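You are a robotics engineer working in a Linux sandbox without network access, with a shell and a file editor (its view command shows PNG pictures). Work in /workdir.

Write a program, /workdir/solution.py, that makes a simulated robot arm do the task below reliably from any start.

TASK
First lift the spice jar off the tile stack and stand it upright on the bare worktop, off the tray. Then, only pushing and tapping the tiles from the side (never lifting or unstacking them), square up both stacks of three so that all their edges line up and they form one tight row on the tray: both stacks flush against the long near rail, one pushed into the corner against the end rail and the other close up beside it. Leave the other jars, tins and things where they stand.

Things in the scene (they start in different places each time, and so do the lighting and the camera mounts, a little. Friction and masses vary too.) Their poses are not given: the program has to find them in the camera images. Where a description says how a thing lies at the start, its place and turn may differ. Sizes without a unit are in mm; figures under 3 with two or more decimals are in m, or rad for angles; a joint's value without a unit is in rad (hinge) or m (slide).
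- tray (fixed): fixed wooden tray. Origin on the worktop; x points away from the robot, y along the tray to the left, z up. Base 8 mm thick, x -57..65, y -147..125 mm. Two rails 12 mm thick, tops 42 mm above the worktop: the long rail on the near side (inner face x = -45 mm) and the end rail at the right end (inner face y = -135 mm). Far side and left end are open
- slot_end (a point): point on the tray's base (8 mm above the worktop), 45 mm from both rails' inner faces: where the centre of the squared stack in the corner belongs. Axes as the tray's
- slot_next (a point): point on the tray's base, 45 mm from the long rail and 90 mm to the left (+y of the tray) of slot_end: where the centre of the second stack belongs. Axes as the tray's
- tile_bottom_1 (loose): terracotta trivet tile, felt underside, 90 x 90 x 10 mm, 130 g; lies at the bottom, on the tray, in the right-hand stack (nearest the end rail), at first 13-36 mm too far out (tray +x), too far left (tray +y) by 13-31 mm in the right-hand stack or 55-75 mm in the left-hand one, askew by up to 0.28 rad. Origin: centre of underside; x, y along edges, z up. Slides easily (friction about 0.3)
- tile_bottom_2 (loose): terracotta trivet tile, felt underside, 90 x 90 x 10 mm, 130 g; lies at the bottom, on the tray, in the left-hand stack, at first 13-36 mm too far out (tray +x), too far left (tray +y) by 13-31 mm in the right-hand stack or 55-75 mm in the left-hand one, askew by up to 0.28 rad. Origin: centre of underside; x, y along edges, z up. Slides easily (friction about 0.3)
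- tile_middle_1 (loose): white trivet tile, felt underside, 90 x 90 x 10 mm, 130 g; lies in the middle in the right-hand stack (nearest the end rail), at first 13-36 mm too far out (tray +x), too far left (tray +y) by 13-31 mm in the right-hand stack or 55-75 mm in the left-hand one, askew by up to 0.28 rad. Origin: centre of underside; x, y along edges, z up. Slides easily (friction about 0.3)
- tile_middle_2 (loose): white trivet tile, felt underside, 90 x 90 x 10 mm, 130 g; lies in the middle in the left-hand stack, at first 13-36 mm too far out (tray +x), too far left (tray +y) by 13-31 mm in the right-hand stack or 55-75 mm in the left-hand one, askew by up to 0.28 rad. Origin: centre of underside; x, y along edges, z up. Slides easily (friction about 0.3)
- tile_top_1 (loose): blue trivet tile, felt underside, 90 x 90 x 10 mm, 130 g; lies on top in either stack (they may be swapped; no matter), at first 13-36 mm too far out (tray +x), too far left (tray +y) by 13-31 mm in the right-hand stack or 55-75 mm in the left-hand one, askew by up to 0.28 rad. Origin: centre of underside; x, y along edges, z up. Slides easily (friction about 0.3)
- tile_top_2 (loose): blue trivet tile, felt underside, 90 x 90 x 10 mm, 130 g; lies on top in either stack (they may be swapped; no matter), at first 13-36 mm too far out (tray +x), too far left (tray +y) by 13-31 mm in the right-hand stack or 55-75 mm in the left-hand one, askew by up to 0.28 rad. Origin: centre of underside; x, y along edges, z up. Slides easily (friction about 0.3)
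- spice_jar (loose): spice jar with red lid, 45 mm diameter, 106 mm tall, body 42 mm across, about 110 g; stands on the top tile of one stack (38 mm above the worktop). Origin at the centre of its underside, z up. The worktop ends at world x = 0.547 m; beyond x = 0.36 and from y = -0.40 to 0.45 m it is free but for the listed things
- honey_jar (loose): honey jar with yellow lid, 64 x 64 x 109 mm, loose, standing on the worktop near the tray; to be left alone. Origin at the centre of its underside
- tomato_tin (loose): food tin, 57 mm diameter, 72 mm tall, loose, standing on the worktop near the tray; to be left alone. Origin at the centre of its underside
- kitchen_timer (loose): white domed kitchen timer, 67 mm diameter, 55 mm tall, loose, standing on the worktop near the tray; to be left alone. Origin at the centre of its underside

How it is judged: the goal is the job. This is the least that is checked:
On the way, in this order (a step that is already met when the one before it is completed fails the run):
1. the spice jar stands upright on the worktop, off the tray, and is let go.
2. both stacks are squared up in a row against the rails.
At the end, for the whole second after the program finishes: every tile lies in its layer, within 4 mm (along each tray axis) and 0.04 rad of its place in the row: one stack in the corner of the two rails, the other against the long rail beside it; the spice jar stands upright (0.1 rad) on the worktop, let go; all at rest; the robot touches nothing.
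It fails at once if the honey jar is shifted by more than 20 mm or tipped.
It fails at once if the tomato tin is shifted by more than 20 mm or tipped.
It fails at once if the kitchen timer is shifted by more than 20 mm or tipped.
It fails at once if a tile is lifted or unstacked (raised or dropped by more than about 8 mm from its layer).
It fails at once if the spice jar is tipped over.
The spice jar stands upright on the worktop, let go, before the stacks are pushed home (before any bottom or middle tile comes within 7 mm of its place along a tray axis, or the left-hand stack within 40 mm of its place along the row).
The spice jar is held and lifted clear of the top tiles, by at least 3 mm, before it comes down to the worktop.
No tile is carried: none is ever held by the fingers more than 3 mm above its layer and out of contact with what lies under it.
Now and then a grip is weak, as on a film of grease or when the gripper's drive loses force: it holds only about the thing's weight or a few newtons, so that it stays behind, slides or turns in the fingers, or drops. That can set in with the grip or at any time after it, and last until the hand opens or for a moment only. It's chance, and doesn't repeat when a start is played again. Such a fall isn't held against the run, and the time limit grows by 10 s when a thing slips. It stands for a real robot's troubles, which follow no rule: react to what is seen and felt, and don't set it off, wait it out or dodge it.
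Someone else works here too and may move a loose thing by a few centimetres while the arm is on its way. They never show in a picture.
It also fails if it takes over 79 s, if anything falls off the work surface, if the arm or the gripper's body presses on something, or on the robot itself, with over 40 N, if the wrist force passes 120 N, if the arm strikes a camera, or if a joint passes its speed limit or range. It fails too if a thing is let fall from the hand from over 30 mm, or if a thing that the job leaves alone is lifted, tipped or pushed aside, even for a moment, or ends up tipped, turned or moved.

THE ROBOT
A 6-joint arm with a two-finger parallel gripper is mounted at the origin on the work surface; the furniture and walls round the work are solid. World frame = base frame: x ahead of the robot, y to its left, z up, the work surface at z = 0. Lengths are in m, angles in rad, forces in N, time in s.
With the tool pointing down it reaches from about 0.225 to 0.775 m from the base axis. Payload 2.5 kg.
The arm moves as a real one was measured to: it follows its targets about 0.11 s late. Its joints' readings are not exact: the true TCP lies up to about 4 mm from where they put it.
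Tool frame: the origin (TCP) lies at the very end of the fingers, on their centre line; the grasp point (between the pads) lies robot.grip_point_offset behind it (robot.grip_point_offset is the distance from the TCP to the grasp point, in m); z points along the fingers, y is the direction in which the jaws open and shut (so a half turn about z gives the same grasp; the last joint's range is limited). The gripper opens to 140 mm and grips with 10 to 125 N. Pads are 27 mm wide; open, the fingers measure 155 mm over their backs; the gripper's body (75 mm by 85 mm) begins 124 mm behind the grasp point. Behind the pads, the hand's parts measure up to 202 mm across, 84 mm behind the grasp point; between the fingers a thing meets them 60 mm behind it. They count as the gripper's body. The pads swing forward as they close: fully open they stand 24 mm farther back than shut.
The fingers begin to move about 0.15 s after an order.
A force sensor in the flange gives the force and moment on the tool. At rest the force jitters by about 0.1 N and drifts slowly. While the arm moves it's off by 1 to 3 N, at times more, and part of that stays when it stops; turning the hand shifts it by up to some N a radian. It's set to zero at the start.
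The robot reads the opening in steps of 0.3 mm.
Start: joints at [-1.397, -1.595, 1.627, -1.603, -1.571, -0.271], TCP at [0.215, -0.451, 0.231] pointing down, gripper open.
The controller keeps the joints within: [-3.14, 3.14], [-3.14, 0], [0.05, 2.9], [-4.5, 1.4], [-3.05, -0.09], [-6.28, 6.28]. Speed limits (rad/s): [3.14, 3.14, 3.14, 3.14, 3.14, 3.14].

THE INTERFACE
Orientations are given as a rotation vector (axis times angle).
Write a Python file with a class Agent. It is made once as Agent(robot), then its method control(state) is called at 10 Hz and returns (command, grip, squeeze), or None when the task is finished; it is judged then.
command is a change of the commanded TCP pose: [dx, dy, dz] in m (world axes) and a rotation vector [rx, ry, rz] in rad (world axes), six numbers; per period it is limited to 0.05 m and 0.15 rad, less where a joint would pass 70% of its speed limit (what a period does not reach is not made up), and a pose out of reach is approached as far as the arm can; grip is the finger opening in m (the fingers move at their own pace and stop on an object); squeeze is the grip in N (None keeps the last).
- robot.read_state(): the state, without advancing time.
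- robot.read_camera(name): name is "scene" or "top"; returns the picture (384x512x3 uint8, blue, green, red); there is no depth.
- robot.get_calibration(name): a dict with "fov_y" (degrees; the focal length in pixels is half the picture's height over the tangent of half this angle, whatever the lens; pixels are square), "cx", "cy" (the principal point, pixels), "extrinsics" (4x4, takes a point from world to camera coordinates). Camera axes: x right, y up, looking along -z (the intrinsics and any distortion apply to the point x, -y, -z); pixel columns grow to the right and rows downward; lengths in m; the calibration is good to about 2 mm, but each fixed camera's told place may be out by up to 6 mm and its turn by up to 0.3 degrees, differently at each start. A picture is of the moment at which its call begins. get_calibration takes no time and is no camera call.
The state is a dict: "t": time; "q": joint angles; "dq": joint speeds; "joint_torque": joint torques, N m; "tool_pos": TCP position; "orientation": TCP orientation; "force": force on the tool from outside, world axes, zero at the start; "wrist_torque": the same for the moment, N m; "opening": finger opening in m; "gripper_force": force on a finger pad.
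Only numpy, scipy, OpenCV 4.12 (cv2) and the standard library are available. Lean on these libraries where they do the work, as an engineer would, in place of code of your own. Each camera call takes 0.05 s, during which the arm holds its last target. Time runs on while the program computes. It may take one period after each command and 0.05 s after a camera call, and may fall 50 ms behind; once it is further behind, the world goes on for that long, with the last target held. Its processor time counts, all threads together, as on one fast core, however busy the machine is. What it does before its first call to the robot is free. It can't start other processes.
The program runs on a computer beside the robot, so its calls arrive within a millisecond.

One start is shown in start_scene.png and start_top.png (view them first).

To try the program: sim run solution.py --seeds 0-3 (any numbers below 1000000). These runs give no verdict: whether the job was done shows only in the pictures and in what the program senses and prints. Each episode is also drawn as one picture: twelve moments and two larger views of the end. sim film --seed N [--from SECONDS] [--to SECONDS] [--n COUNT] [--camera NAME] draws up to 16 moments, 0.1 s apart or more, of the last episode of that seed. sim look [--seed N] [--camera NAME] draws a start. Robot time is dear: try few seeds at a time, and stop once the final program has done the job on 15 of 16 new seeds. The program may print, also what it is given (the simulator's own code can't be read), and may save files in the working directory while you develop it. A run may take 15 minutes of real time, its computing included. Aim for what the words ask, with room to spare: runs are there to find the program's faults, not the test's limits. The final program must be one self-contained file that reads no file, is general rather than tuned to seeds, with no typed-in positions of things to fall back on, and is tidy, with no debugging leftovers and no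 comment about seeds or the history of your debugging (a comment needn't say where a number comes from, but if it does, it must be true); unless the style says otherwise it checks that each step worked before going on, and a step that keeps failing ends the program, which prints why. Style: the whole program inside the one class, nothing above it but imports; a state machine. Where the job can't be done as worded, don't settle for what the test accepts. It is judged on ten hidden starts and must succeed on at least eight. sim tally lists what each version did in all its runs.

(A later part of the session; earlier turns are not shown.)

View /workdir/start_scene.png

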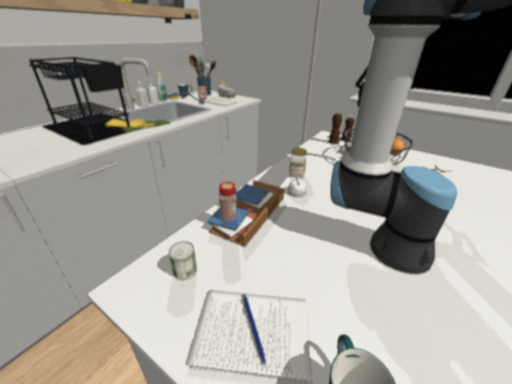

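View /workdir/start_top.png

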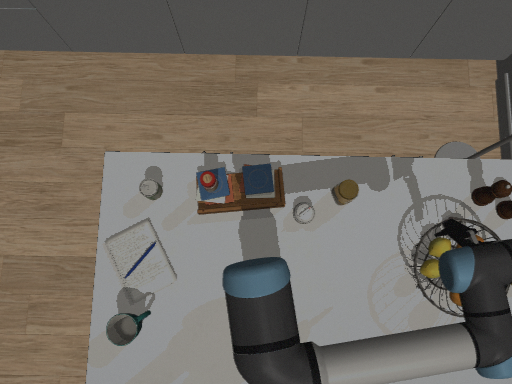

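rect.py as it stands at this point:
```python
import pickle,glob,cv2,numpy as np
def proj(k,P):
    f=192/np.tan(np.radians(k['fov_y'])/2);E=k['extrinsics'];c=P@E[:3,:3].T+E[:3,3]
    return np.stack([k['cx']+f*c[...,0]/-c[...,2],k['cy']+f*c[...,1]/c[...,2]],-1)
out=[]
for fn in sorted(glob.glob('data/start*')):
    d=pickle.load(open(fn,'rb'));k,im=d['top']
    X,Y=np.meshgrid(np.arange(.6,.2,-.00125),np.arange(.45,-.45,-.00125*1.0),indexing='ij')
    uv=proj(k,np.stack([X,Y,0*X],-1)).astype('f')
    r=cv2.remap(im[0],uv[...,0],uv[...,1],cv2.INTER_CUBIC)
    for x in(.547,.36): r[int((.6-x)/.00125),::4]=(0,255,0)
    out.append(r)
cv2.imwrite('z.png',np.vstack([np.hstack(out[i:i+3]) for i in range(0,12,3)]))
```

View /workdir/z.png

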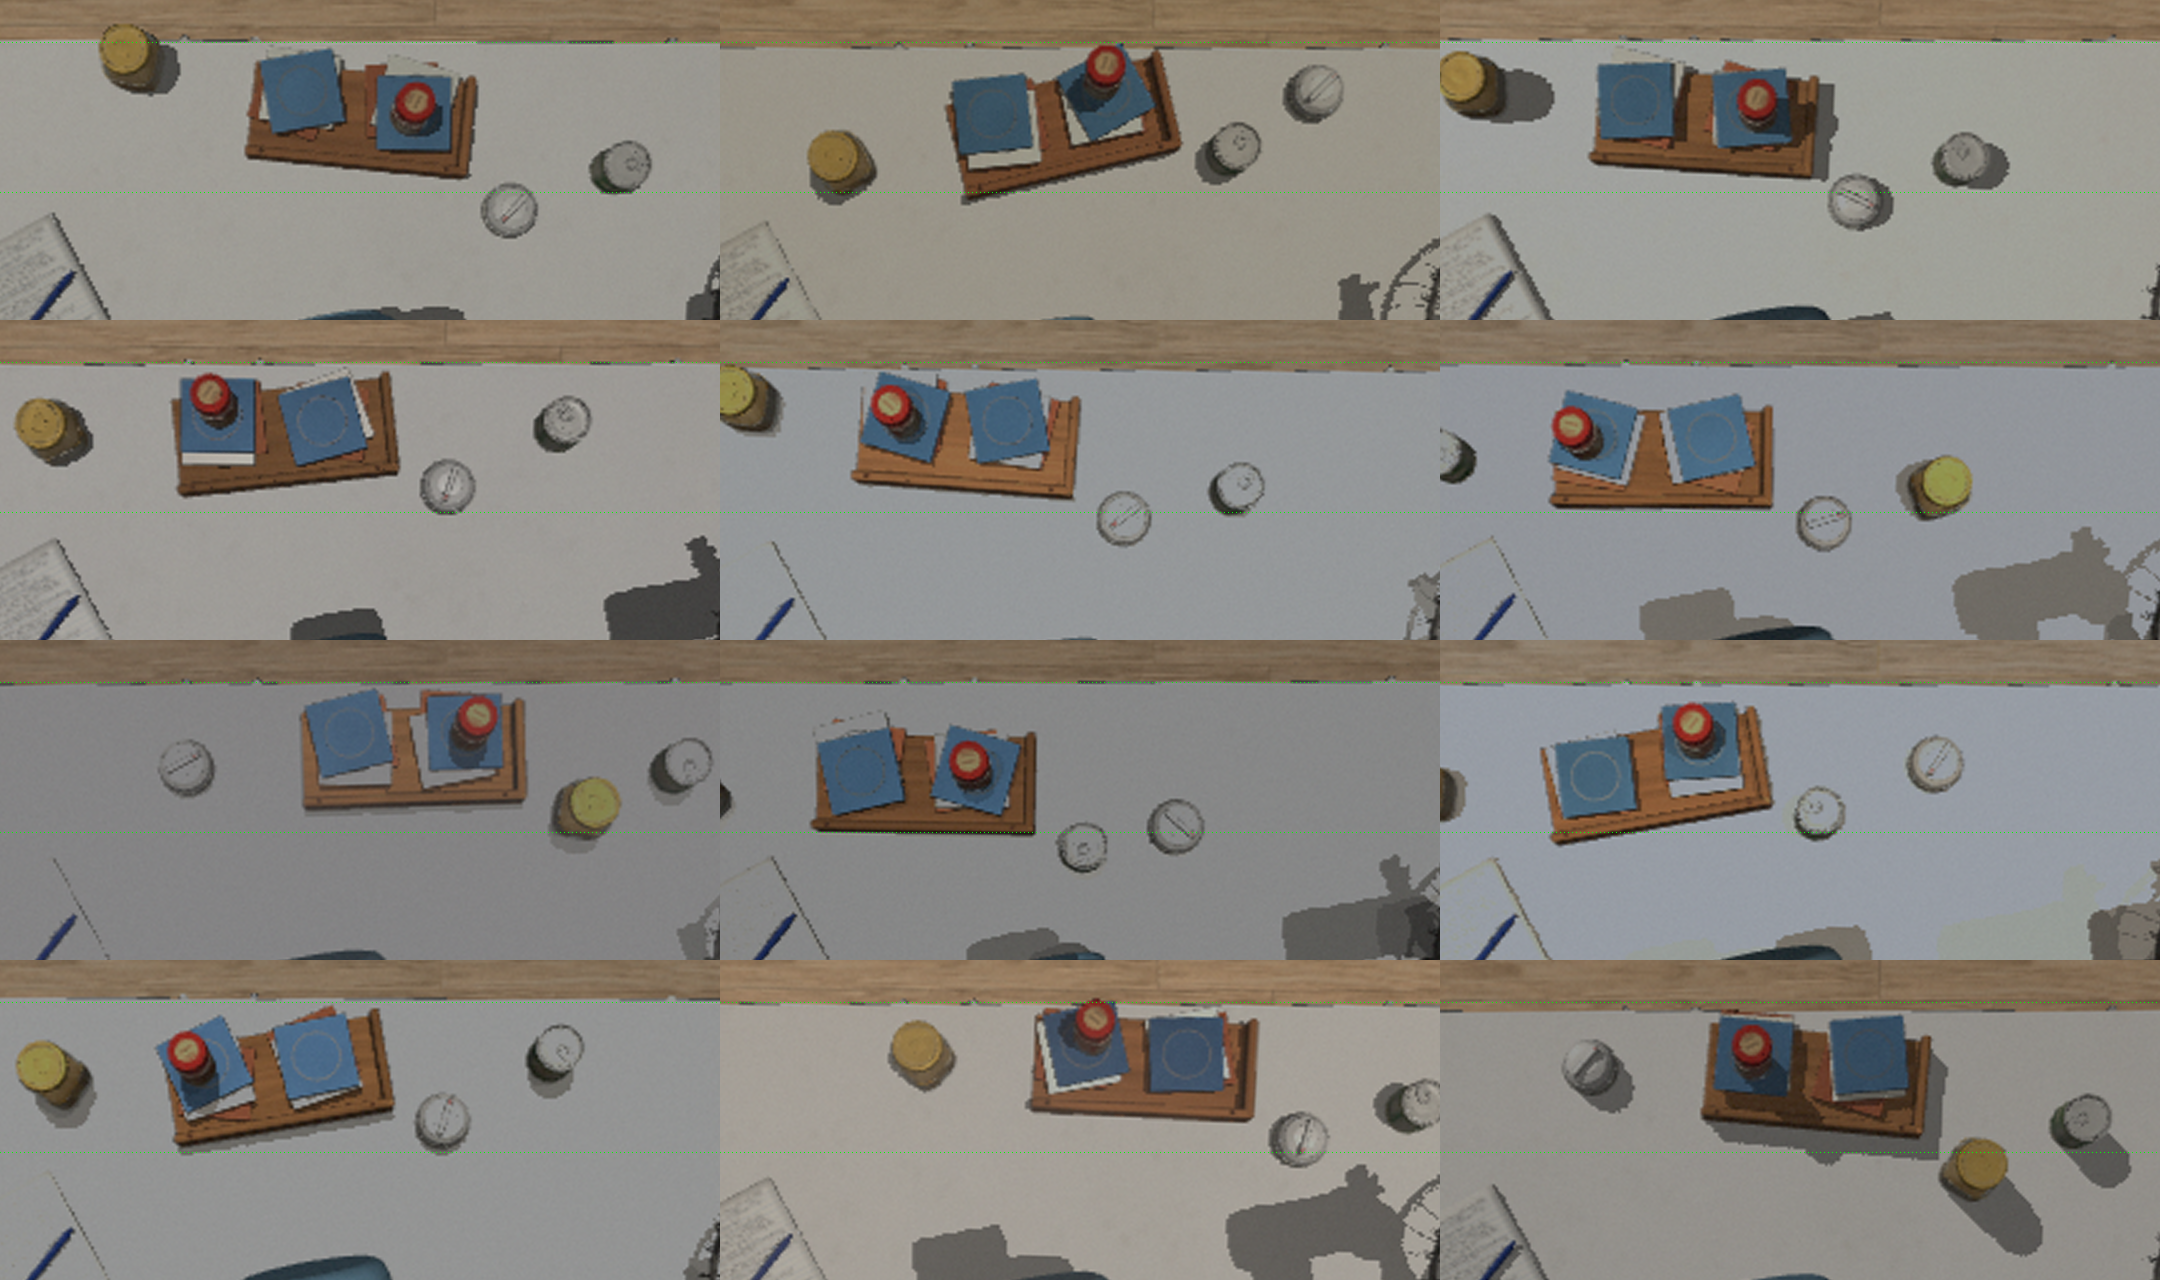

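```bash
cd /workdir; cat > seg.py <<'E'
import pickle,glob,cv2,numpy as np
from rect import proj
rows=[]
for fn in sorted(glob.glob('data/start*')):
    d=pickle.load(open(fn,'rb'));o=[]
    for c in ('top','scene'):
        k,im=d[c];im=im[0].astype('f')
        X,Y=np.meshgrid(np.linspace(.3,.54,12),np.linspace(-.35,.35,30));uv=proj(k,np.stack([X,Y,0*X],-1)).round().astype(int)
        w=np.median(im[uv[...,1],uv[...,0]].reshape(-1,3),0)
        n=im/w; s=n.sum(2)+.05; b,g,r=np.moveaxis(n,2,0)
        u,v=proj(k,np.array([.46,.08,.05])).astype(int)
        cr=lambda a:cv2.resize(np.clip(a[v-45:v+40,u-70:u+70],0,255).astype('u1'),None,fx=2,fy=2,interpolation=0)
        col=lambda a:cv2.applyColorMap(cr(a),cv2.COLORMAP_TURBO)
        o+=[cr(im),col((r-b)/s*255+128),col((r-g)/s*400)]
        print(c,w,end=' ')
    print();rows.append(np.hstack(o))
cv2.imwrite('z.png',np.vstack(rows))
E
python3 seg.py
```

View /workdir/z.png

```text
top [147. 154. 156.] scene [227.  232.  233.5] 
top [136. 147. 152.] scene [209.5 227.5 233. ] 
top [152.5 160.  159. ] scene [208.5 217.5 221. ] 
top [150. 154. 157.] scene [233. 238. 239.] 
top [153. 151. 148.] scene [234. 237. 236.] 
top [154. 149. 145.] scene [241. 238. 236.] 
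top [131. 130. 131.] scene [237. 237. 239.] 
top [135. 135. 134.] scene [232. 235. 235.] 
top [164. 156. 150.] scene [235. 238. 235.] 
top [147. 148. 147.] scene [231.  230.5 230.5] 
top [151. 159. 165.] scene [225. 235. 240.] 
top [137. 142. 145.] scene [169.  171.  175.5]
```

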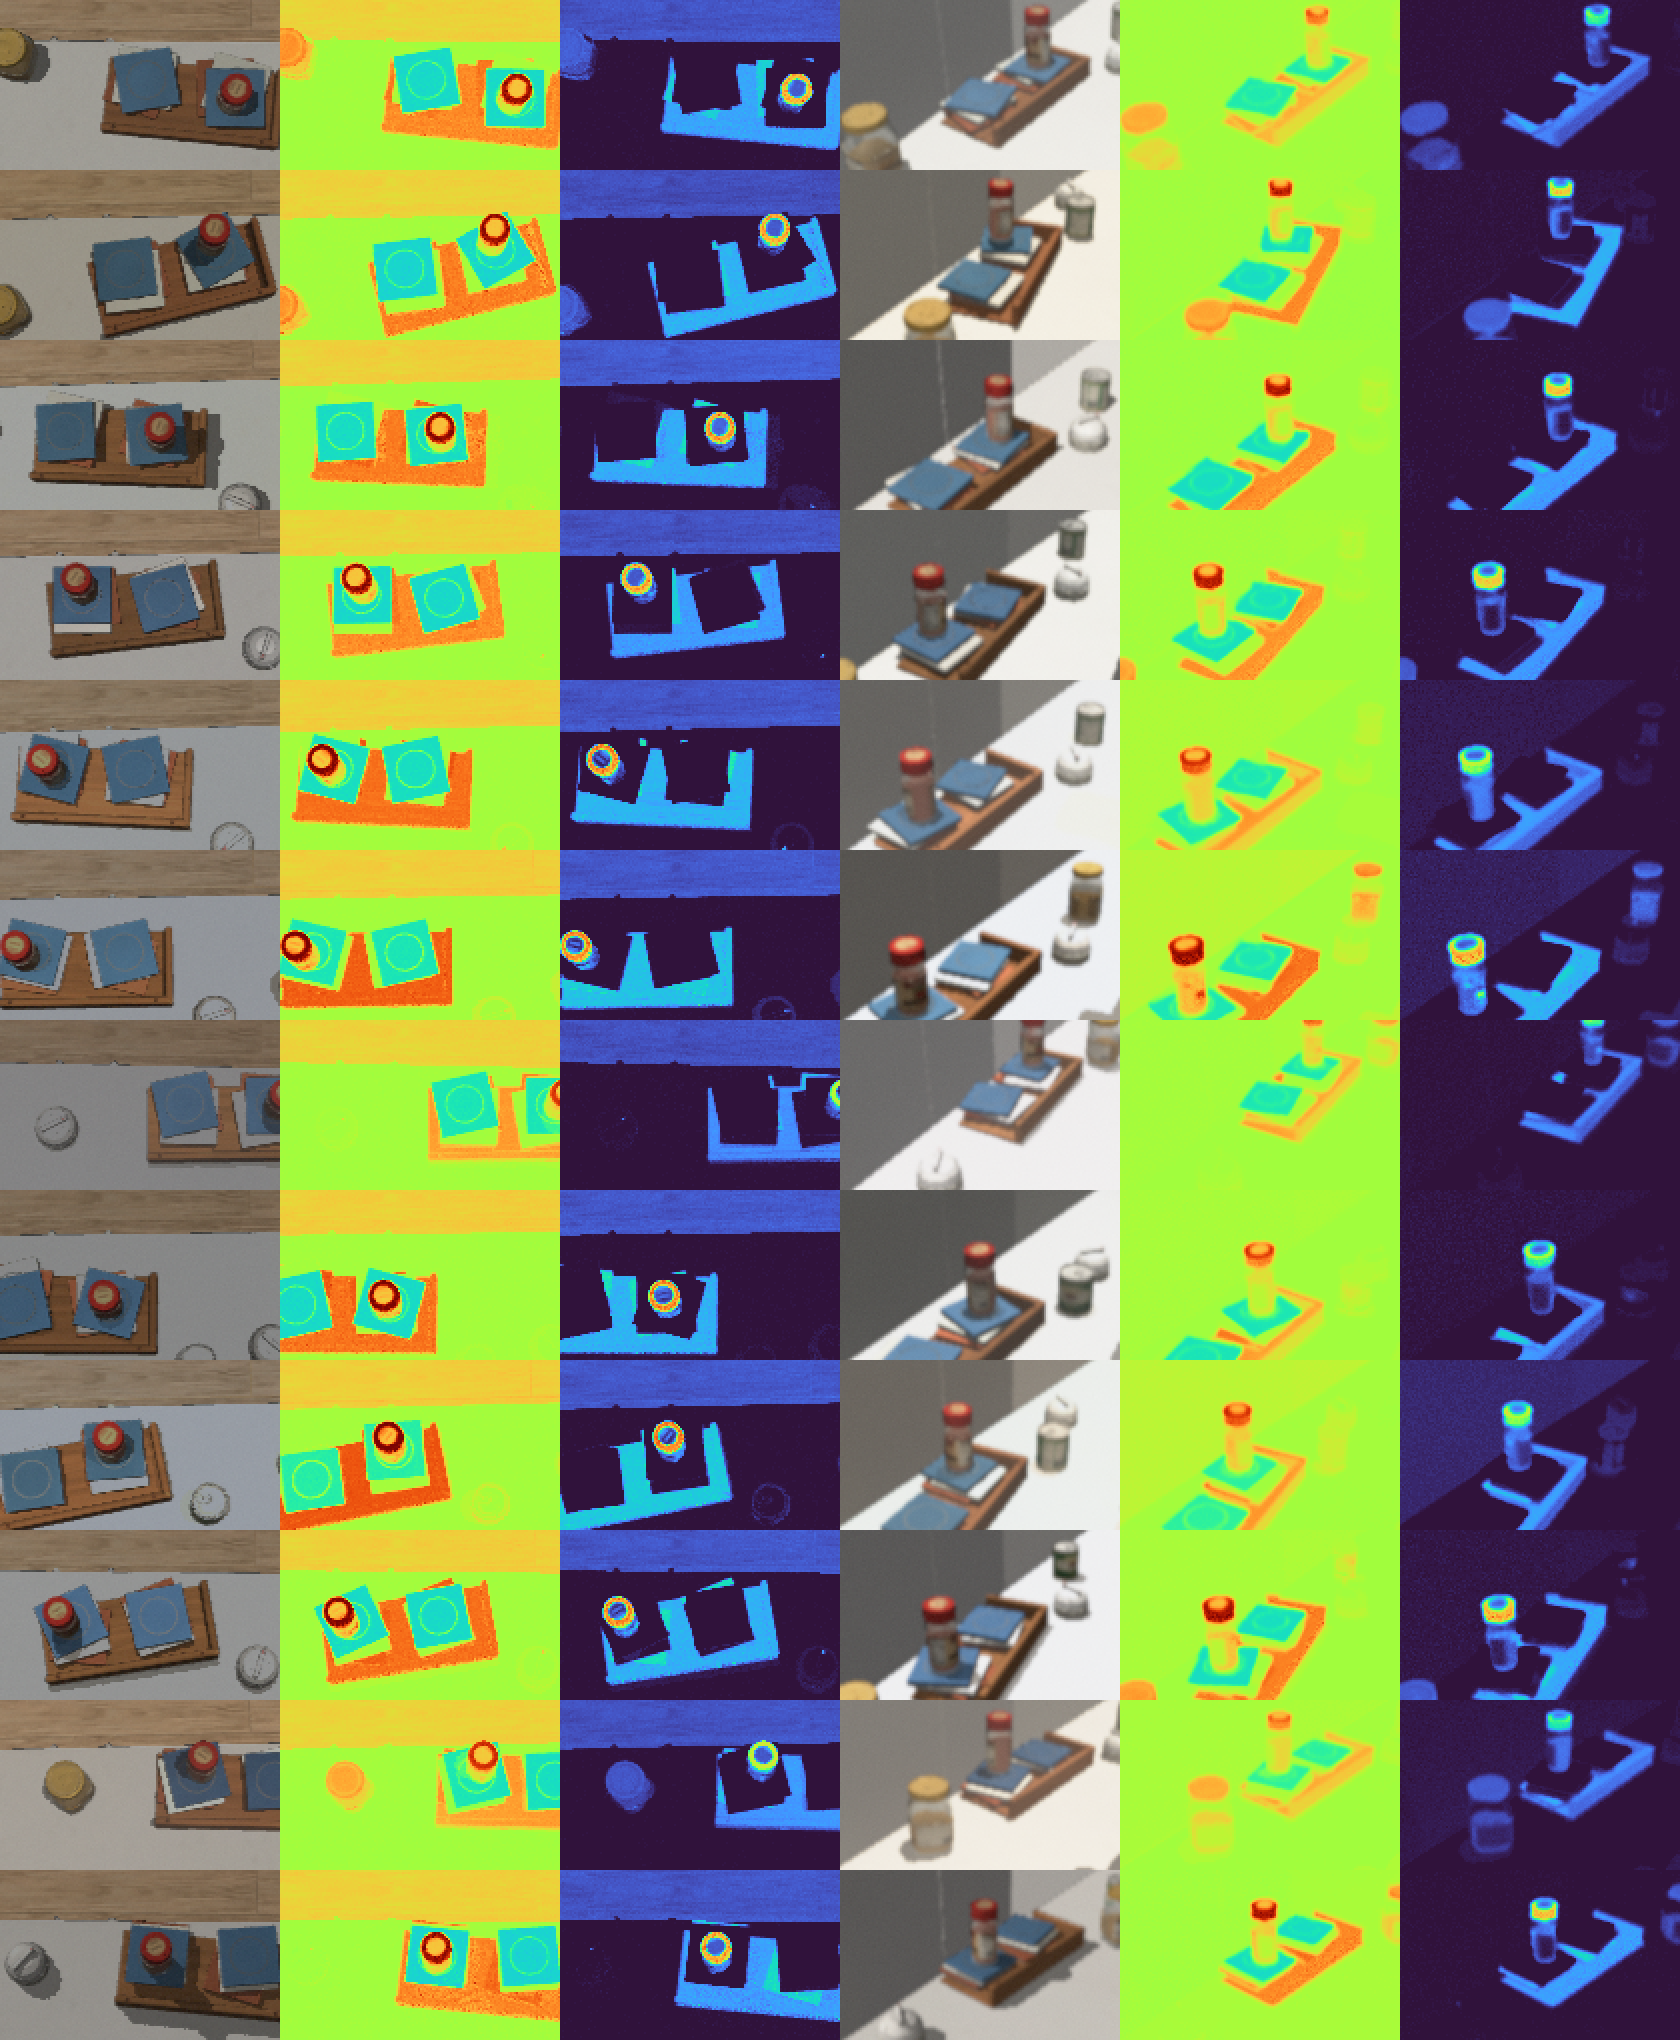

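```bash
cd /workdir; cat > solution.py <<'E'
import cv2
import numpy as np
from scipy import ndimage, optimize, stats
from scipy.spatial.transform import Rotation


class Agent:
    """Stands the spice jar on the worktop, then pushes the two tile stacks home.

    A state machine. Each state is a generator that yields one arm command per
    control period and returns the name of the next state. Lengths are in m.
    """

    # The scene, as the task describes it; tray and slots in the tray's frame.
    WORKTOP_EDGE = 0.547
    TRAY_NEAR, TRAY_RIGHT, TRAY_LEFT = -0.057, -0.147, 0.125
    BASE_TOP, STACK_TOP, RAIL_TOP, RAIL_WIDTH = 0.008, 0.038, 0.042, 0.012
    TILE_HALF = 0.045
    SLOTS = np.array([[0.0, -0.09], [0.0, 0.0]])
    JAR_HEIGHT, JAR_RADIUS = 0.106, 0.0225
    LID_MIDDLE = 0.097

    # The hand.
    PERIOD = 0.1
    PAD_HALF = 0.0135
    WIDE, NARROW, FORK = 0.120, 0.075, 0.044
    SQUEEZE = 40.0
    GRIP_DEPTH = 0.066
    LIFT = 0.018
    OVER_JAR, OVER_TILES = 0.185, 0.062

    # Contact.
    TOUCH_FORCE, PRESS_FORCE = 5.0, 9.0
    MAX_TRIES = 3

    def __init__(self, robot):
        self.robot = robot
        self.cameras = {name: self.load_camera(name) for name in ("top", "scene")}
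        self.white = {}
        self.now = None
        self.target = self.jaw_angle = None
        self.grip = self.WIDE
        self.tries = {}
        self.z_error = 0.0
        self.stops = {}
        self.states = {
            "survey": self.survey, "approach": self.approach, "grasp": self.grasp,
            "lift": self.lift, "carry": self.carry, "set_down": self.set_down,
            "release": self.release, "gauge": self.gauge, "square": self.square,
            "inspect": self.inspect,
        }
        self.state = "survey"
        self.running = self.survey()

    def control(self, state):
        self.now = state
        if self.target is None:
            self.target = np.array(state["tool_pos"], float)
            jaw = Rotation.from_rotvec(state["orientation"]).apply([0, 1, 0])
            self.jaw_angle = np.arctan(jaw[1] / jaw[0])
        while self.state in self.states:
            try:
                return next(self.running), self.grip, self.SQUEEZE
            except StopIteration as end:
                self.state = end.value
                if self.state in self.states:
                    self.running = self.states[self.state]()
        return None

    def fail(self, why):
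        print(f"Stopped in '{self.state}' at {self.now['t']:.1f} s: {why}.")
        return "failed"

    def retry(self, state, why):
        """Goes back to a state, unless the present one has failed too often."""
        self.tries[self.state] = self.tries.get(self.state, 0) + 1
        if self.tries[self.state] > self.MAX_TRIES:
            return self.fail(why)
        print(f"Retrying from '{state}' at {self.now['t']:.1f} s: {why}.")
        return state

    # ---------------------------------------------------------------- states

    def survey(self):
        """Finds the tray, the jar and a bare spot for the jar."""
        yield from self.wait(0.1)
        top = self.look("top")
        if not self.align_top_camera(top):
            return self.retry("survey", "the worktop's edge is not seen")
        self.tray = self.find_tray(top)
        if self.tray is None:
            return self.retry("survey", "the tray is not seen")
        height = self.STACK_TOP + self.LID_MIDDLE
        lid = self.find_lid("top", top, self.on_tray(0.025, 0, height), 0.15)
        if lid is None:
            return self.retry("survey", "the spice jar is not seen")
        lid = self.unproject("top", lid, height)
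        seen = self.find_lid("scene", self.look("scene"), lid, 0.05)
        if seen is None:
            return self.retry("survey", "the scene camera does not see the spice jar")
        self.scene_shift = seen - self.project("scene", lid)
        self.jar = lid - [0, 0, self.LID_MIDDLE]
        self.spot = self.find_bare_spot(top)
        return "approach"

    def approach(self):
        """Lowers the open fingers round the jar, following it if it is moved."""
        self.grip = self.WIDE
        yield from self.rise(self.OVER_JAR)
        yield from self.move([*self.jar[:2], self.OVER_JAR], self.tray[2])
        yield from self.settle()
        if self.update_jar() is None:
            return self.retry("approach", "the spice jar is not seen")
        yield from self.move([*self.jar[:2], self.OVER_JAR])
        depth = self.jar[2] + self.JAR_HEIGHT - self.GRIP_DEPTH
        if (yield from self.feel([*self.jar[:2], depth], 0.10, self.PRESS_FORCE)):
            return self.retry("approach", "the fingers met something above the jar")
        yield from self.settle()
        moved = self.update_jar()
        if moved is None or moved > 0.006:
            return self.retry("approach", "the jar is not between the fingers")
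        return "grasp"

    def grasp(self):
        """Closes on the jar and notes where its lid shows in the hand."""
        yield from self.fingers(0.0)
        if abs(self.now["opening"] - 2 * self.JAR_RADIUS) > 0.008:
            yield from self.fingers(self.WIDE)
            return self.retry("approach", "the fingers did not close on the jar")
        self.grasp_height = self.target[2] - self.jar[2]
        self.lid_in_hand = self.jar[2] + self.LID_MIDDLE - self.target[2]
        self.sag_zero = 0.0
        self.sag_zero = self.sag() or 0.0
        return "lift"

    def lift(self):
        """Raises the jar just above the rails and checks that it came along."""
        yield from self.move([*self.target[:2], self.STACK_TOP + self.LIFT + self.grasp_height], speed=0.06)
        yield from self.settle()
        sag = self.sag()
        if sag is None or sag > 0.005:
            yield from self.lower_jar(self.jar[2], sag or 0.0)
            yield from self.fingers(self.WIDE)
            return self.retry("approach", "the jar slipped as it was lifted")
        return "carry"

    def carry(self):
        """Takes the jar over the long rail to the bare spot."""
        yield from self.move([*self.spot, self.target[2]], speed=0.2)
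        yield from self.settle()
        return "set_down"

    def set_down(self):
        """Lowers the jar until the worktop takes its weight."""
        if not (yield from self.lower_jar(0.0, self.sag() or 0.0)):
            print("no contact")
        self.jar = np.array([*self.target[:2], 0.0])
        return "release"

    def release(self):
        """Lets go, draws off upward and checks that the jar stands."""
        yield from self.fingers(self.NARROW)
        yield from self.rise(self.JAR_HEIGHT + 0.03)
        moved = self.update_jar()
        if moved is None or moved > 0.02:
            return self.fail("the jar does not stand where it was put down")
        return "gauge"

    def gauge(self):
        """Touches the top of the long rail to learn the fingertips' true height."""
        self.grip = self.FORK
        y = -0.07 if self.in_tray(self.jar)[1] > 0 else 0.07
        x = self.TRAY_NEAR + self.RAIL_WIDTH / 2
        yield from self.move(self.on_tray(x, y, self.target[2]), self.tray[2] + np.pi / 2)
        yield from self.move(self.on_tray(x, y, self.RAIL_TOP + 0.008))
        yield from self.settle()
        touched = yield from self.feel(self.on_tray(x, y, self.RAIL_TOP - 0.010), 0.012, self.TOUCH_FORCE)
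        self.z_error = self.now["tool_pos"][2] - self.RAIL_TOP
        yield from self.rise(self.OVER_TILES)
        if not touched:
            return self.retry("gauge", "the fingers did not find the long rail")
        self.plan = [(0, -0.068, 0.07), (0, 0.065, 0.07), (1, 0.0, 0.105), (0, 0.0, 0.015), (0, -0.08, 0.015), (1, 0.0, 0.015)]
        return "square"

    def square(self):
        """Makes the planned pushes."""
        while self.plan:
            axis, across, run_up = self.plan.pop(0)
            gap = yield from self.push(axis, across, run_up)
            print("push", axis, across, gap, self.now["t"])
        return "inspect"

    def inspect(self):
        """Moves out of the top camera's way and checks the row."""
        yield from self.rise(self.OVER_JAR)
        yield from self.move(self.on_tray(-0.03, -0.27, self.OVER_JAR))
        yield from self.settle()
        print(self.find_top_tiles(self.look("top")))
        return "done"

    # ---------------------------------------------------------------- motion

    def step(self, position, jaw_angle):
        """One period's command, which brings the target to the given pose."""
        command = np.r_[position - self.target, 0.0, 0.0, jaw_angle - self.jaw_angle]
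        self.target, self.jaw_angle = np.array(position, float), jaw_angle
        yield command

    def wait(self, seconds):
        for _ in range(round(seconds / self.PERIOD)):
            yield np.zeros(6)

    def settle(self):
        """Waits for the arm to catch up with its target."""
        for _ in range(8):
            yield from self.wait(self.PERIOD)
            if np.abs(self.now["dq"]).max() < 0.02:
                break

    def move(self, goal, jaw_angle=None, speed=0.25):
        """A straight move that starts and stops smoothly; speed is its mean."""
        start, angle = self.target, self.jaw_angle
        way = np.asarray(goal) - start
        turn = 0.0 if jaw_angle is None else jaw_angle - angle
        length = np.linalg.norm(way)
        seconds = max(length / speed, abs(turn) / 0.95, np.sqrt(length / 0.4))
        for phase in np.linspace(0, 1, int(np.ceil(seconds / self.PERIOD)) + 1)[1:]:
            share = phase * phase * (3 - 2 * phase)
            yield from self.step(start + share * way, angle + share * turn)

    def rise(self, height):
        if self.target[2] < height:
            yield from self.move([*self.target[:2], height])

    def feel(self, goal, speed, limit, zero=None):
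        """Moves toward goal until a force opposes the move; True if one did."""
        zero = self.now["force"] if zero is None else zero
        start = self.target
        way = np.asarray(goal) - start
        length = np.linalg.norm(way)
        for share in np.linspace(0, 1, int(np.ceil(length / speed / self.PERIOD)) + 1)[1:]:
            yield from self.step(start + share * way, self.jaw_angle)
            if (zero - self.now["force"]) @ way > limit * length:
                return True
        return False

    def fingers(self, opening):
        """Orders an opening and waits until the fingers have stopped."""
        self.grip = opening
        yield from self.wait(0.3)
        for _ in range(25):
            before = self.now["opening"]
            yield from self.wait(self.PERIOD)
            if abs(self.now["opening"] - before) < 0.0005:
                break

    def lower_jar(self, surface, sag):
        """Lowers the held jar onto a surface; True if the surface was felt."""
        height = surface + self.grasp_height + max(sag, 0.0)
        if self.target[2] > height + 0.006:
            yield from self.move([*self.target[:2], height + 0.006], speed=0.1)
            yield from self.settle()
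        touched = yield from self.feel([*self.target[:2], height - 0.008], 0.015, 3.0)
        yield from self.step(np.array([*self.target[:2], self.now["tool_pos"][2]]), self.jaw_angle)
        return touched

    def push(self, axis, across, run_up):
        """Pushes all three layers toward a rail with the edges of both fingers."""
        def point(gap, z):
            along = self.TILE_HALF + self.PAD_HALF + gap
            return self.on_tray(*((along, across) if axis == 0 else (across, along)), z)

        low = self.BASE_TOP + 0.0035 + self.z_error
        yield from self.move(point(run_up, self.OVER_TILES), self.tray[2] + (np.pi / 2 if axis == 0 else 0.0))
        yield from self.move(point(run_up, low))
        yield from self.settle()
        zero = self.now["force"]
        if not (yield from self.feel(point(0.012, low), 0.04, self.PRESS_FORCE, zero)):
            yield from self.feel(point(-0.015, low), 0.01, self.PRESS_FORCE, zero)
        yield from self.wait(0.3)
        gap = self.in_tray(self.now["tool_pos"])[axis] - self.TILE_HALF - self.PAD_HALF
        yield from self.move(point(gap + 0.008, low))
        yield from self.rise(self.OVER_TILES)
        return gap

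    # -------------------------------------------------------------- geometry

    @staticmethod
    def turned(points, angle):
        """Points (x, y) turned about the origin."""
        cos, sin = np.cos(angle), np.sin(angle)
        return np.asarray(points) @ np.array([[cos, sin], [-sin, cos]])

    def on_tray(self, x, y, z, tray=None):
        """World points from tray coordinates."""
        tray = self.tray if tray is None else tray
        points = np.stack(np.broadcast_arrays(x, y, z), -1).astype(float)
        points[..., :2] = self.turned(points[..., :2], tray[2]) + tray[:2]
        return points

    def in_tray(self, points):
        """Tray coordinates (x, y) of world points."""
        return self.turned(points[..., :2] - self.tray[:2], -self.tray[2])

    def load_camera(self, name):
        """The camera's 3x4 projection matrix."""
        calibration = self.robot.get_calibration(name)
        focal = 192 / np.tan(np.radians(calibration["fov_y"]) / 2)
        lens = np.array([[focal, 0, calibration["cx"]], [0, focal, calibration["cy"]], [0, 0, 1]])
        return lens @ np.diag([1, -1, -1]) @ np.asarray(calibration["extrinsics"])[:3]

    def project(self, name, points):
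        matrix = self.cameras[name]
        pixels = points @ matrix[:, :3].T + matrix[:, 3]
        return pixels[..., :2] / pixels[..., 2:]

    def unproject(self, name, pixels, z):
        """The world points at height z that show at the pixels."""
        matrix = self.cameras[name]
        plane = np.column_stack([matrix[:, :2], matrix[:, 2] * z + matrix[:, 3]])
        flat = cv2.perspectiveTransform(np.reshape(pixels, (-1, 1, 2)).astype(float), np.linalg.inv(plane))
        return np.insert(flat.reshape(np.shape(pixels)), 2, z, axis=-1)

    def sample(self, name, picture, points):
        """The picture's values at a grid of world points."""
        pixels = self.project(name, points).astype(np.float32)
        return cv2.remap(picture, pixels, None, cv2.INTER_LINEAR, borderMode=cv2.BORDER_REPLICATE)

    @staticmethod
    def grid(x, y, z=0.0):
        return np.stack(np.broadcast_arrays(x[:, None], y[None, :], z), -1)

    # ---------------------------------------------------------------- vision

    def look(self, name):
        """A picture, scaled so that the bare worktop is white (1, 1, 1)."""
        picture = self.robot.read_camera(name).astype(np.float32)
        if name not in self.white:
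            worktop = self.grid(np.linspace(0.3, 0.54, 12), np.linspace(-0.35, 0.35, 30))
            self.white[name] = np.median(self.sample(name, picture, worktop), axis=(0, 1))
        return picture / self.white[name]

    @staticmethod
    def tint(picture, blue, green, red):
        """A weighted sum of the colours, independent of brightness."""
        return (picture @ np.float32([blue, green, red])) / (picture @ np.ones(3, np.float32) + 0.05)

    def align_top_camera(self, top):
        """Corrects the top camera so that the worktop's far edge lies where it is known to."""
        x = self.WORKTOP_EDGE + np.arange(-0.025, 0.025, 0.0005)
        y = np.arange(-0.35, 0.40, 0.005)
        warm = self.sample("top", self.tint(top, -1, 0, 1), self.grid(x, y))
        floor = warm > np.median(warm[-5:]) / 2
        clean = floor[-10:].all(0) & (np.abs(warm[:10]) < 0.04).all(0)
        if clean.sum() < 30:
            return False
        edge = x[-1] - 0.0005 * (floor[:, clean].sum(0) - 0.5)
        slope, offset = stats.siegelslopes(edge, y[clean])
        told_from_true = np.eye(4)
        told_from_true[:3, :3] = Rotation.from_euler("z", -slope).as_matrix()
        told_from_true[0, 3] = offset - self.WORKTOP_EDGE
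        told_from_true[1, 3] = slope * self.WORKTOP_EDGE / 2
        self.cameras["top"] = self.cameras["top"] @ told_from_true
        return True

    def find_tray(self, top):
        """The tray's pose (x, y, yaw), fitted to the outline of its wood."""
        x, y = np.arange(0.28, self.WORKTOP_EDGE - 0.003, 0.002), np.arange(-0.40, 0.45, 0.002)
        points = self.grid(x, y)
        brown = self.sample("top", self.tint(top, 0, -1, 1), points)
        labels, count = ndimage.label(brown > 0.11)
        if not count:
            return None
        wood = labels == np.bincount(labels[labels > 0]).argmax()
        corners = cv2.boxPoints(cv2.minAreaRect(points[wood][:, :2].astype(np.float32)))
        near = corners[np.argsort(corners[:, 0])[:2]]
        right, left = near[np.argsort(near[:, 1])]
        yaw = np.arctan2(right[0] - left[0], left[1] - right[1])
        guess = np.r_[right - self.turned([self.TRAY_NEAR, self.TRAY_RIGHT], yaw), yaw]

        inside = self.tint(top, 0, -1, 1) > np.median(brown[wood]) / 2
        inside = ndimage.binary_closing(inside).astype(np.uint8)
        depth = (cv2.distanceTransform(inside, cv2.DIST_L2, 5)
                 - cv2.distanceTransform(1 - inside, cv2.DIST_L2, 5) + 0.5 - inside)
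        outline = np.vstack([
            np.linspace([self.TRAY_NEAR, self.TRAY_RIGHT + 0.01], [self.TRAY_NEAR, self.TRAY_LEFT - 0.01], 60),
            np.linspace([-0.045, self.TRAY_RIGHT], [0.045, self.TRAY_RIGHT], 25),
            np.linspace([-0.053, self.TRAY_LEFT], [-0.049, self.TRAY_LEFT], 4)])

        def misfit(pose):
            """Pixels by which the outer of a rail's top and bottom edge lies inside the wood."""
            pixels = self.project("top", self.on_tray(*outline.T, np.array([[0.0], [self.RAIL_TOP]]), pose))
            return ndimage.map_coordinates(depth, [pixels[..., 1], pixels[..., 0]], order=1).min(0)

        fit = optimize.least_squares(misfit, guess, loss="soft_l1", f_scale=0.5, x_scale=[1, 1, 10], max_nfev=25)
        return fit.x if np.percentile(np.abs(fit.fun), 85) < 1.0 else None

    def find_lid(self, name, picture, near, reach):
        """The pixel at the middle of the red lid, sought within reach of a world point."""
        box = near + reach * np.array([[1, 0, 0], [-1, 0, 0], [0, 1, 0], [0, -1, 0], [0, 0, 1], [0, 0, -1]])
        pixels = self.project(name, box)
        low = np.maximum(pixels.min(0).astype(int) - 8, 0)
        high = pixels.max(0).astype(int) + 8
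        red = self.tint(picture[low[1]:high[1], low[0]:high[0]], 1, -2, 1)
        peak = cv2.blur(red, (2, 2)).max()
        if peak < 0.15:
            return None
        zoom = 4
        red = cv2.resize(red, None, fx=zoom, fy=zoom, interpolation=cv2.INTER_LINEAR)
        labels, _ = ndimage.label(red > 0.58 * peak)
        lid = labels == np.bincount(labels[red > 0.8 * peak]).argmax()
        moments = cv2.moments(cv2.convexHull(cv2.findNonZero(lid.astype(np.uint8))))
        if moments["m00"] < 20 * zoom ** 2:
            return None
        return low + (np.array([moments["m10"], moments["m01"]]) / moments["m00"] + 0.5) / zoom - 0.5

    def update_jar(self):
        """Finds the standing jar again; returns how far it has moved, or None if unseen."""
        lid = self.jar + [0, 0, self.LID_MIDDLE]
        pixel = self.find_lid("scene", self.look("scene"), lid, 0.06)
        if pixel is None:
            return None
        shift = self.unproject("scene", pixel - self.scene_shift, lid[2]) - lid
        moved = np.linalg.norm(shift)
        if moved > 0.004:
            self.jar = self.jar + shift
        return moved

    def sag(self):
        """How far the jar has slid down in the fingers, or None if its lid is unseen."""
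        lid = self.robot.read_state()["tool_pos"] + [0, 0, self.lid_in_hand]
        pixel = self.find_lid("scene", self.look("scene"), lid - [0, 0, 0.025], 0.045)
        if pixel is None:
            return None
        held, lower = self.project("scene", np.array([lid, lid - [0, 0, 0.01]]))
        return 0.01 * (pixel - self.scene_shift - held)[1] / (lower - held)[1] - self.sag_zero

    def find_bare_spot(self, top):
        """The spot nearest the jar, in front of the long rail, with plain worktop all round."""
        cell = 0.003
        x, y = np.arange(-0.25, 0.0, cell), np.arange(-0.20, 0.22, cell)
        points = self.on_tray(x[:, None], y[None, :], 0.0)
        grey = cv2.cvtColor(self.sample("top", top, points), cv2.COLOR_BGR2GRAY)
        plain = cv2.morphologyEx(cv2.blur(grey, (2, 2)), cv2.MORPH_GRADIENT, np.ones((3, 3))) < 0.08
        room = np.minimum(cell * ndimage.distance_transform_edt(plain), 0.055)
        allowed = ((x > -0.16) & (x < -0.115))[:, None] & ((y > -0.07) & (y < 0.10))[None, :]
        way = np.linalg.norm(points[..., :2] - self.jar[:2], axis=-1)
        score = np.where(allowed, room - 0.15 * way, -np.inf)
        return points.reshape(-1, 3)[score.argmax(), :2]

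    def find_top_tiles(self, top):
        """Poses (x, y, yaw) on the tray of the right and the left blue tile, or None."""
        cell = 0.0015
        x, y = np.arange(-0.06, 0.13, cell), np.arange(-0.15, 0.17, cell)
        blue = self.sample("top", self.tint(top, 1, 0, -1), self.on_tray(x[:, None], y[None, :], self.STACK_TOP))
        mask = (blue > 0.4 * np.percentile(blue, 88)).astype(np.uint8)
        contours, _ = cv2.findContours(mask, cv2.RETR_EXTERNAL, cv2.CHAIN_APPROX_NONE)
        contours = [c for c in contours if cv2.contourArea(c) * cell ** 2 > 0.004]
        if not contours:
            return None
        columns, rows = np.vstack(contours)[::3, 0].T
        outline = np.column_stack([x[rows], y[columns]])
        middle = (outline[:, 1].min() + outline[:, 1].max()) / 2
        poses = []
        for side in (outline[outline[:, 1] < middle - 0.004], outline[outline[:, 1] > middle + 0.004]):
            def misfit(pose):
                return np.abs(self.turned(side - pose[:2], -pose[2])).max(1) - self.TILE_HALF + cell / 2

            centre, _, degrees = cv2.minAreaRect(side.astype(np.float32))
            guess = [*centre, np.radians((degrees + 45) % 90 - 45)]
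            fit = optimize.least_squares(misfit, guess, loss="soft_l1", f_scale=0.001, x_scale=[1, 1, 20], max_nfev=20)
            if np.median(np.abs(fit.fun)) > 0.003:
                return None
            poses.append(fit.x)
        return np.array(poses)
E
cat > off.py <<'E'
import pickle,glob,cv2,numpy as np,time
from solution import Agent
np.set_printoptions(precision=4,suppress=True,linewidth=200)
class R:
    def __init__(s,d): s.d=d
    def get_calibration(s,n): return s.d[n][0]
    def read_camera(s,n): return s.d[n][1][0]
out=[]
for fn in sorted(glob.glob('data/start*')):
    d=pickle.load(open(fn,'rb')); a=Agent(R(d)); a.now={'t':0}
    t=time.time(); g=a.survey(); next(g)
    try: next(g)
    except StopIteration as e: r=e.value
    t=time.time()-t
    top=a.look('top'); T=a.find_top_tiles(top)
    lid=a.jar+[0,0,a.LID_MIDDLE]
    print(fn[-6:-4],r,'%.2f'%t,a.tray,'jar',a.in_tray(a.jar),'shift',a.scene_shift,'spot',a.in_tray(a.spot),T.ravel())
    x,y=np.arange(.12,-.2,-.0007),np.arange(.2,-.25,-.0007)
    im=a.sample('top',d['top'][1][0],a.on_tray(x[:,None],y[None],.04))
    px=lambda p:np.round([(.2-p[1])/.0007,(.12-p[0])/.0007]).astype(int)
    cv2.polylines(im,[np.array([px(p) for p in [(-.057,.125),(-.057,-.147),(.065,-.147),(.065,-.135),(-.045,-.135),(-.045,.125)]])],True,(0,255,0))
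    for p in T: cv2.polylines(im,[np.array([px(q) for q in a.turned(np.array([[1,1],[1,-1],[-1,-1],[-1,1]])*.045,p[2])+p[:2]])],True,(0,255,255))
    cv2.circle(im,px(a.in_tray(a.spot)),30,(0,0,255)); cv2.circle(im,px(a.in_tray(a.jar)),30,(255,255,255))
    out.append(im)
cv2.imwrite('z.png',np.vstack([np.hstack(out[i:i+3]) for i in range(0,12,3)]))
E
python3 off.py
```

View /workdir/z.png

```text
00 approach 0.04 [ 0.446   0.0126 -0.096 ] jar [ 0.0056 -0.0699] shift [1.805  0.9857] spot [-0.118 -0.068] [ 0.0118 -0.0757  0.0753  0.0256  0.0619  0.266 ]
01 approach 0.02 [0.4399 0.0344 0.2315] jar [ 0.0389 -0.0708] shift [0.4299 1.1369] spot [-0.121 -0.068] [ 0.0282 -0.0726  0.2847  0.0331  0.0678 -0.121 ]
02 approach 0.02 [ 0.4404  0.1298 -0.0632] jar [ 0.0098 -0.0774] shift [0.017  3.1354] spot [-0.121 -0.068] [ 0.0181 -0.0686  0.1473  0.0183  0.0727  0.1079]
03 approach 0.03 [0.4507 0.1058 0.1098] jar [0.0364 0.062 ] shift [-1.8204  1.3547] spot [-0.118  0.061] [ 0.0106 -0.061   0.1527  0.0312  0.0646 -0.1053]
04 approach 0.02 [ 0.4529  0.1539 -0.0719] jar [0.0164 0.0645] shift [0.7169 0.0614] spot [-0.118  0.064] [ 0.0271 -0.0617  0.2511  0.0225  0.0628 -0.1977]
05 approach 0.02 [0.4266 0.1835 0.0019] jar [0.0158 0.0773] shift [-1.3337  0.3676] spot [-0.118  0.094] [ 0.0227 -0.0735  0.2143  0.0257  0.0698 -0.2423]
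06 approach 0.02 [ 0.453  -0.0526  0.0343] jar [ 0.0201 -0.08  ] shift [-1.1118  0.1277] spot [-0.124 -0.044] [ 0.0213 -0.075   0.001   0.0257  0.0648  0.2007]
07 approach 0.03 [ 0.4177  0.2027 -0.0241] jar [ 0.0093 -0.0731] shift [0.7949 1.2772] spot [-0.121 -0.068] [ 0.0148 -0.0741 -0.2466  0.0104  0.0649  0.2423]
08 approach 0.02 [0.4243 0.1912 0.1799] jar [ 0.0308 -0.0725] shift [-1.1088 -0.2003] spot [-0.118 -0.068] [ 0.0313 -0.0755 -0.117   0.0118  0.0582 -0.063 ]
09 approach 0.02 [0.4382 0.1146 0.1775] jar [0.0264 0.0799] shift [1.4292 0.9563] spot [-0.127  0.082] [ 0.0166 -0.0637  0.0268  0.0319  0.0715  0.2592]
10 approach 0.03 [ 0.4657 -0.0645 -0.0541] jar [0.0283 0.0525] shift [0.8126 0.3782] spot [-0.121  0.052] [ 0.0154 -0.0625  0.0784  0.0201  0.0603  0.2775]
11 approach 0.03 [ 0.4568 -0.0064 -0.091 ] jar [0.0108 0.0649] shift [0.6683 1.4404] spot [-0.142  0.064] [ 0.0334 -0.074   0.1699  0.0194  0.0655 -0.0092]
```

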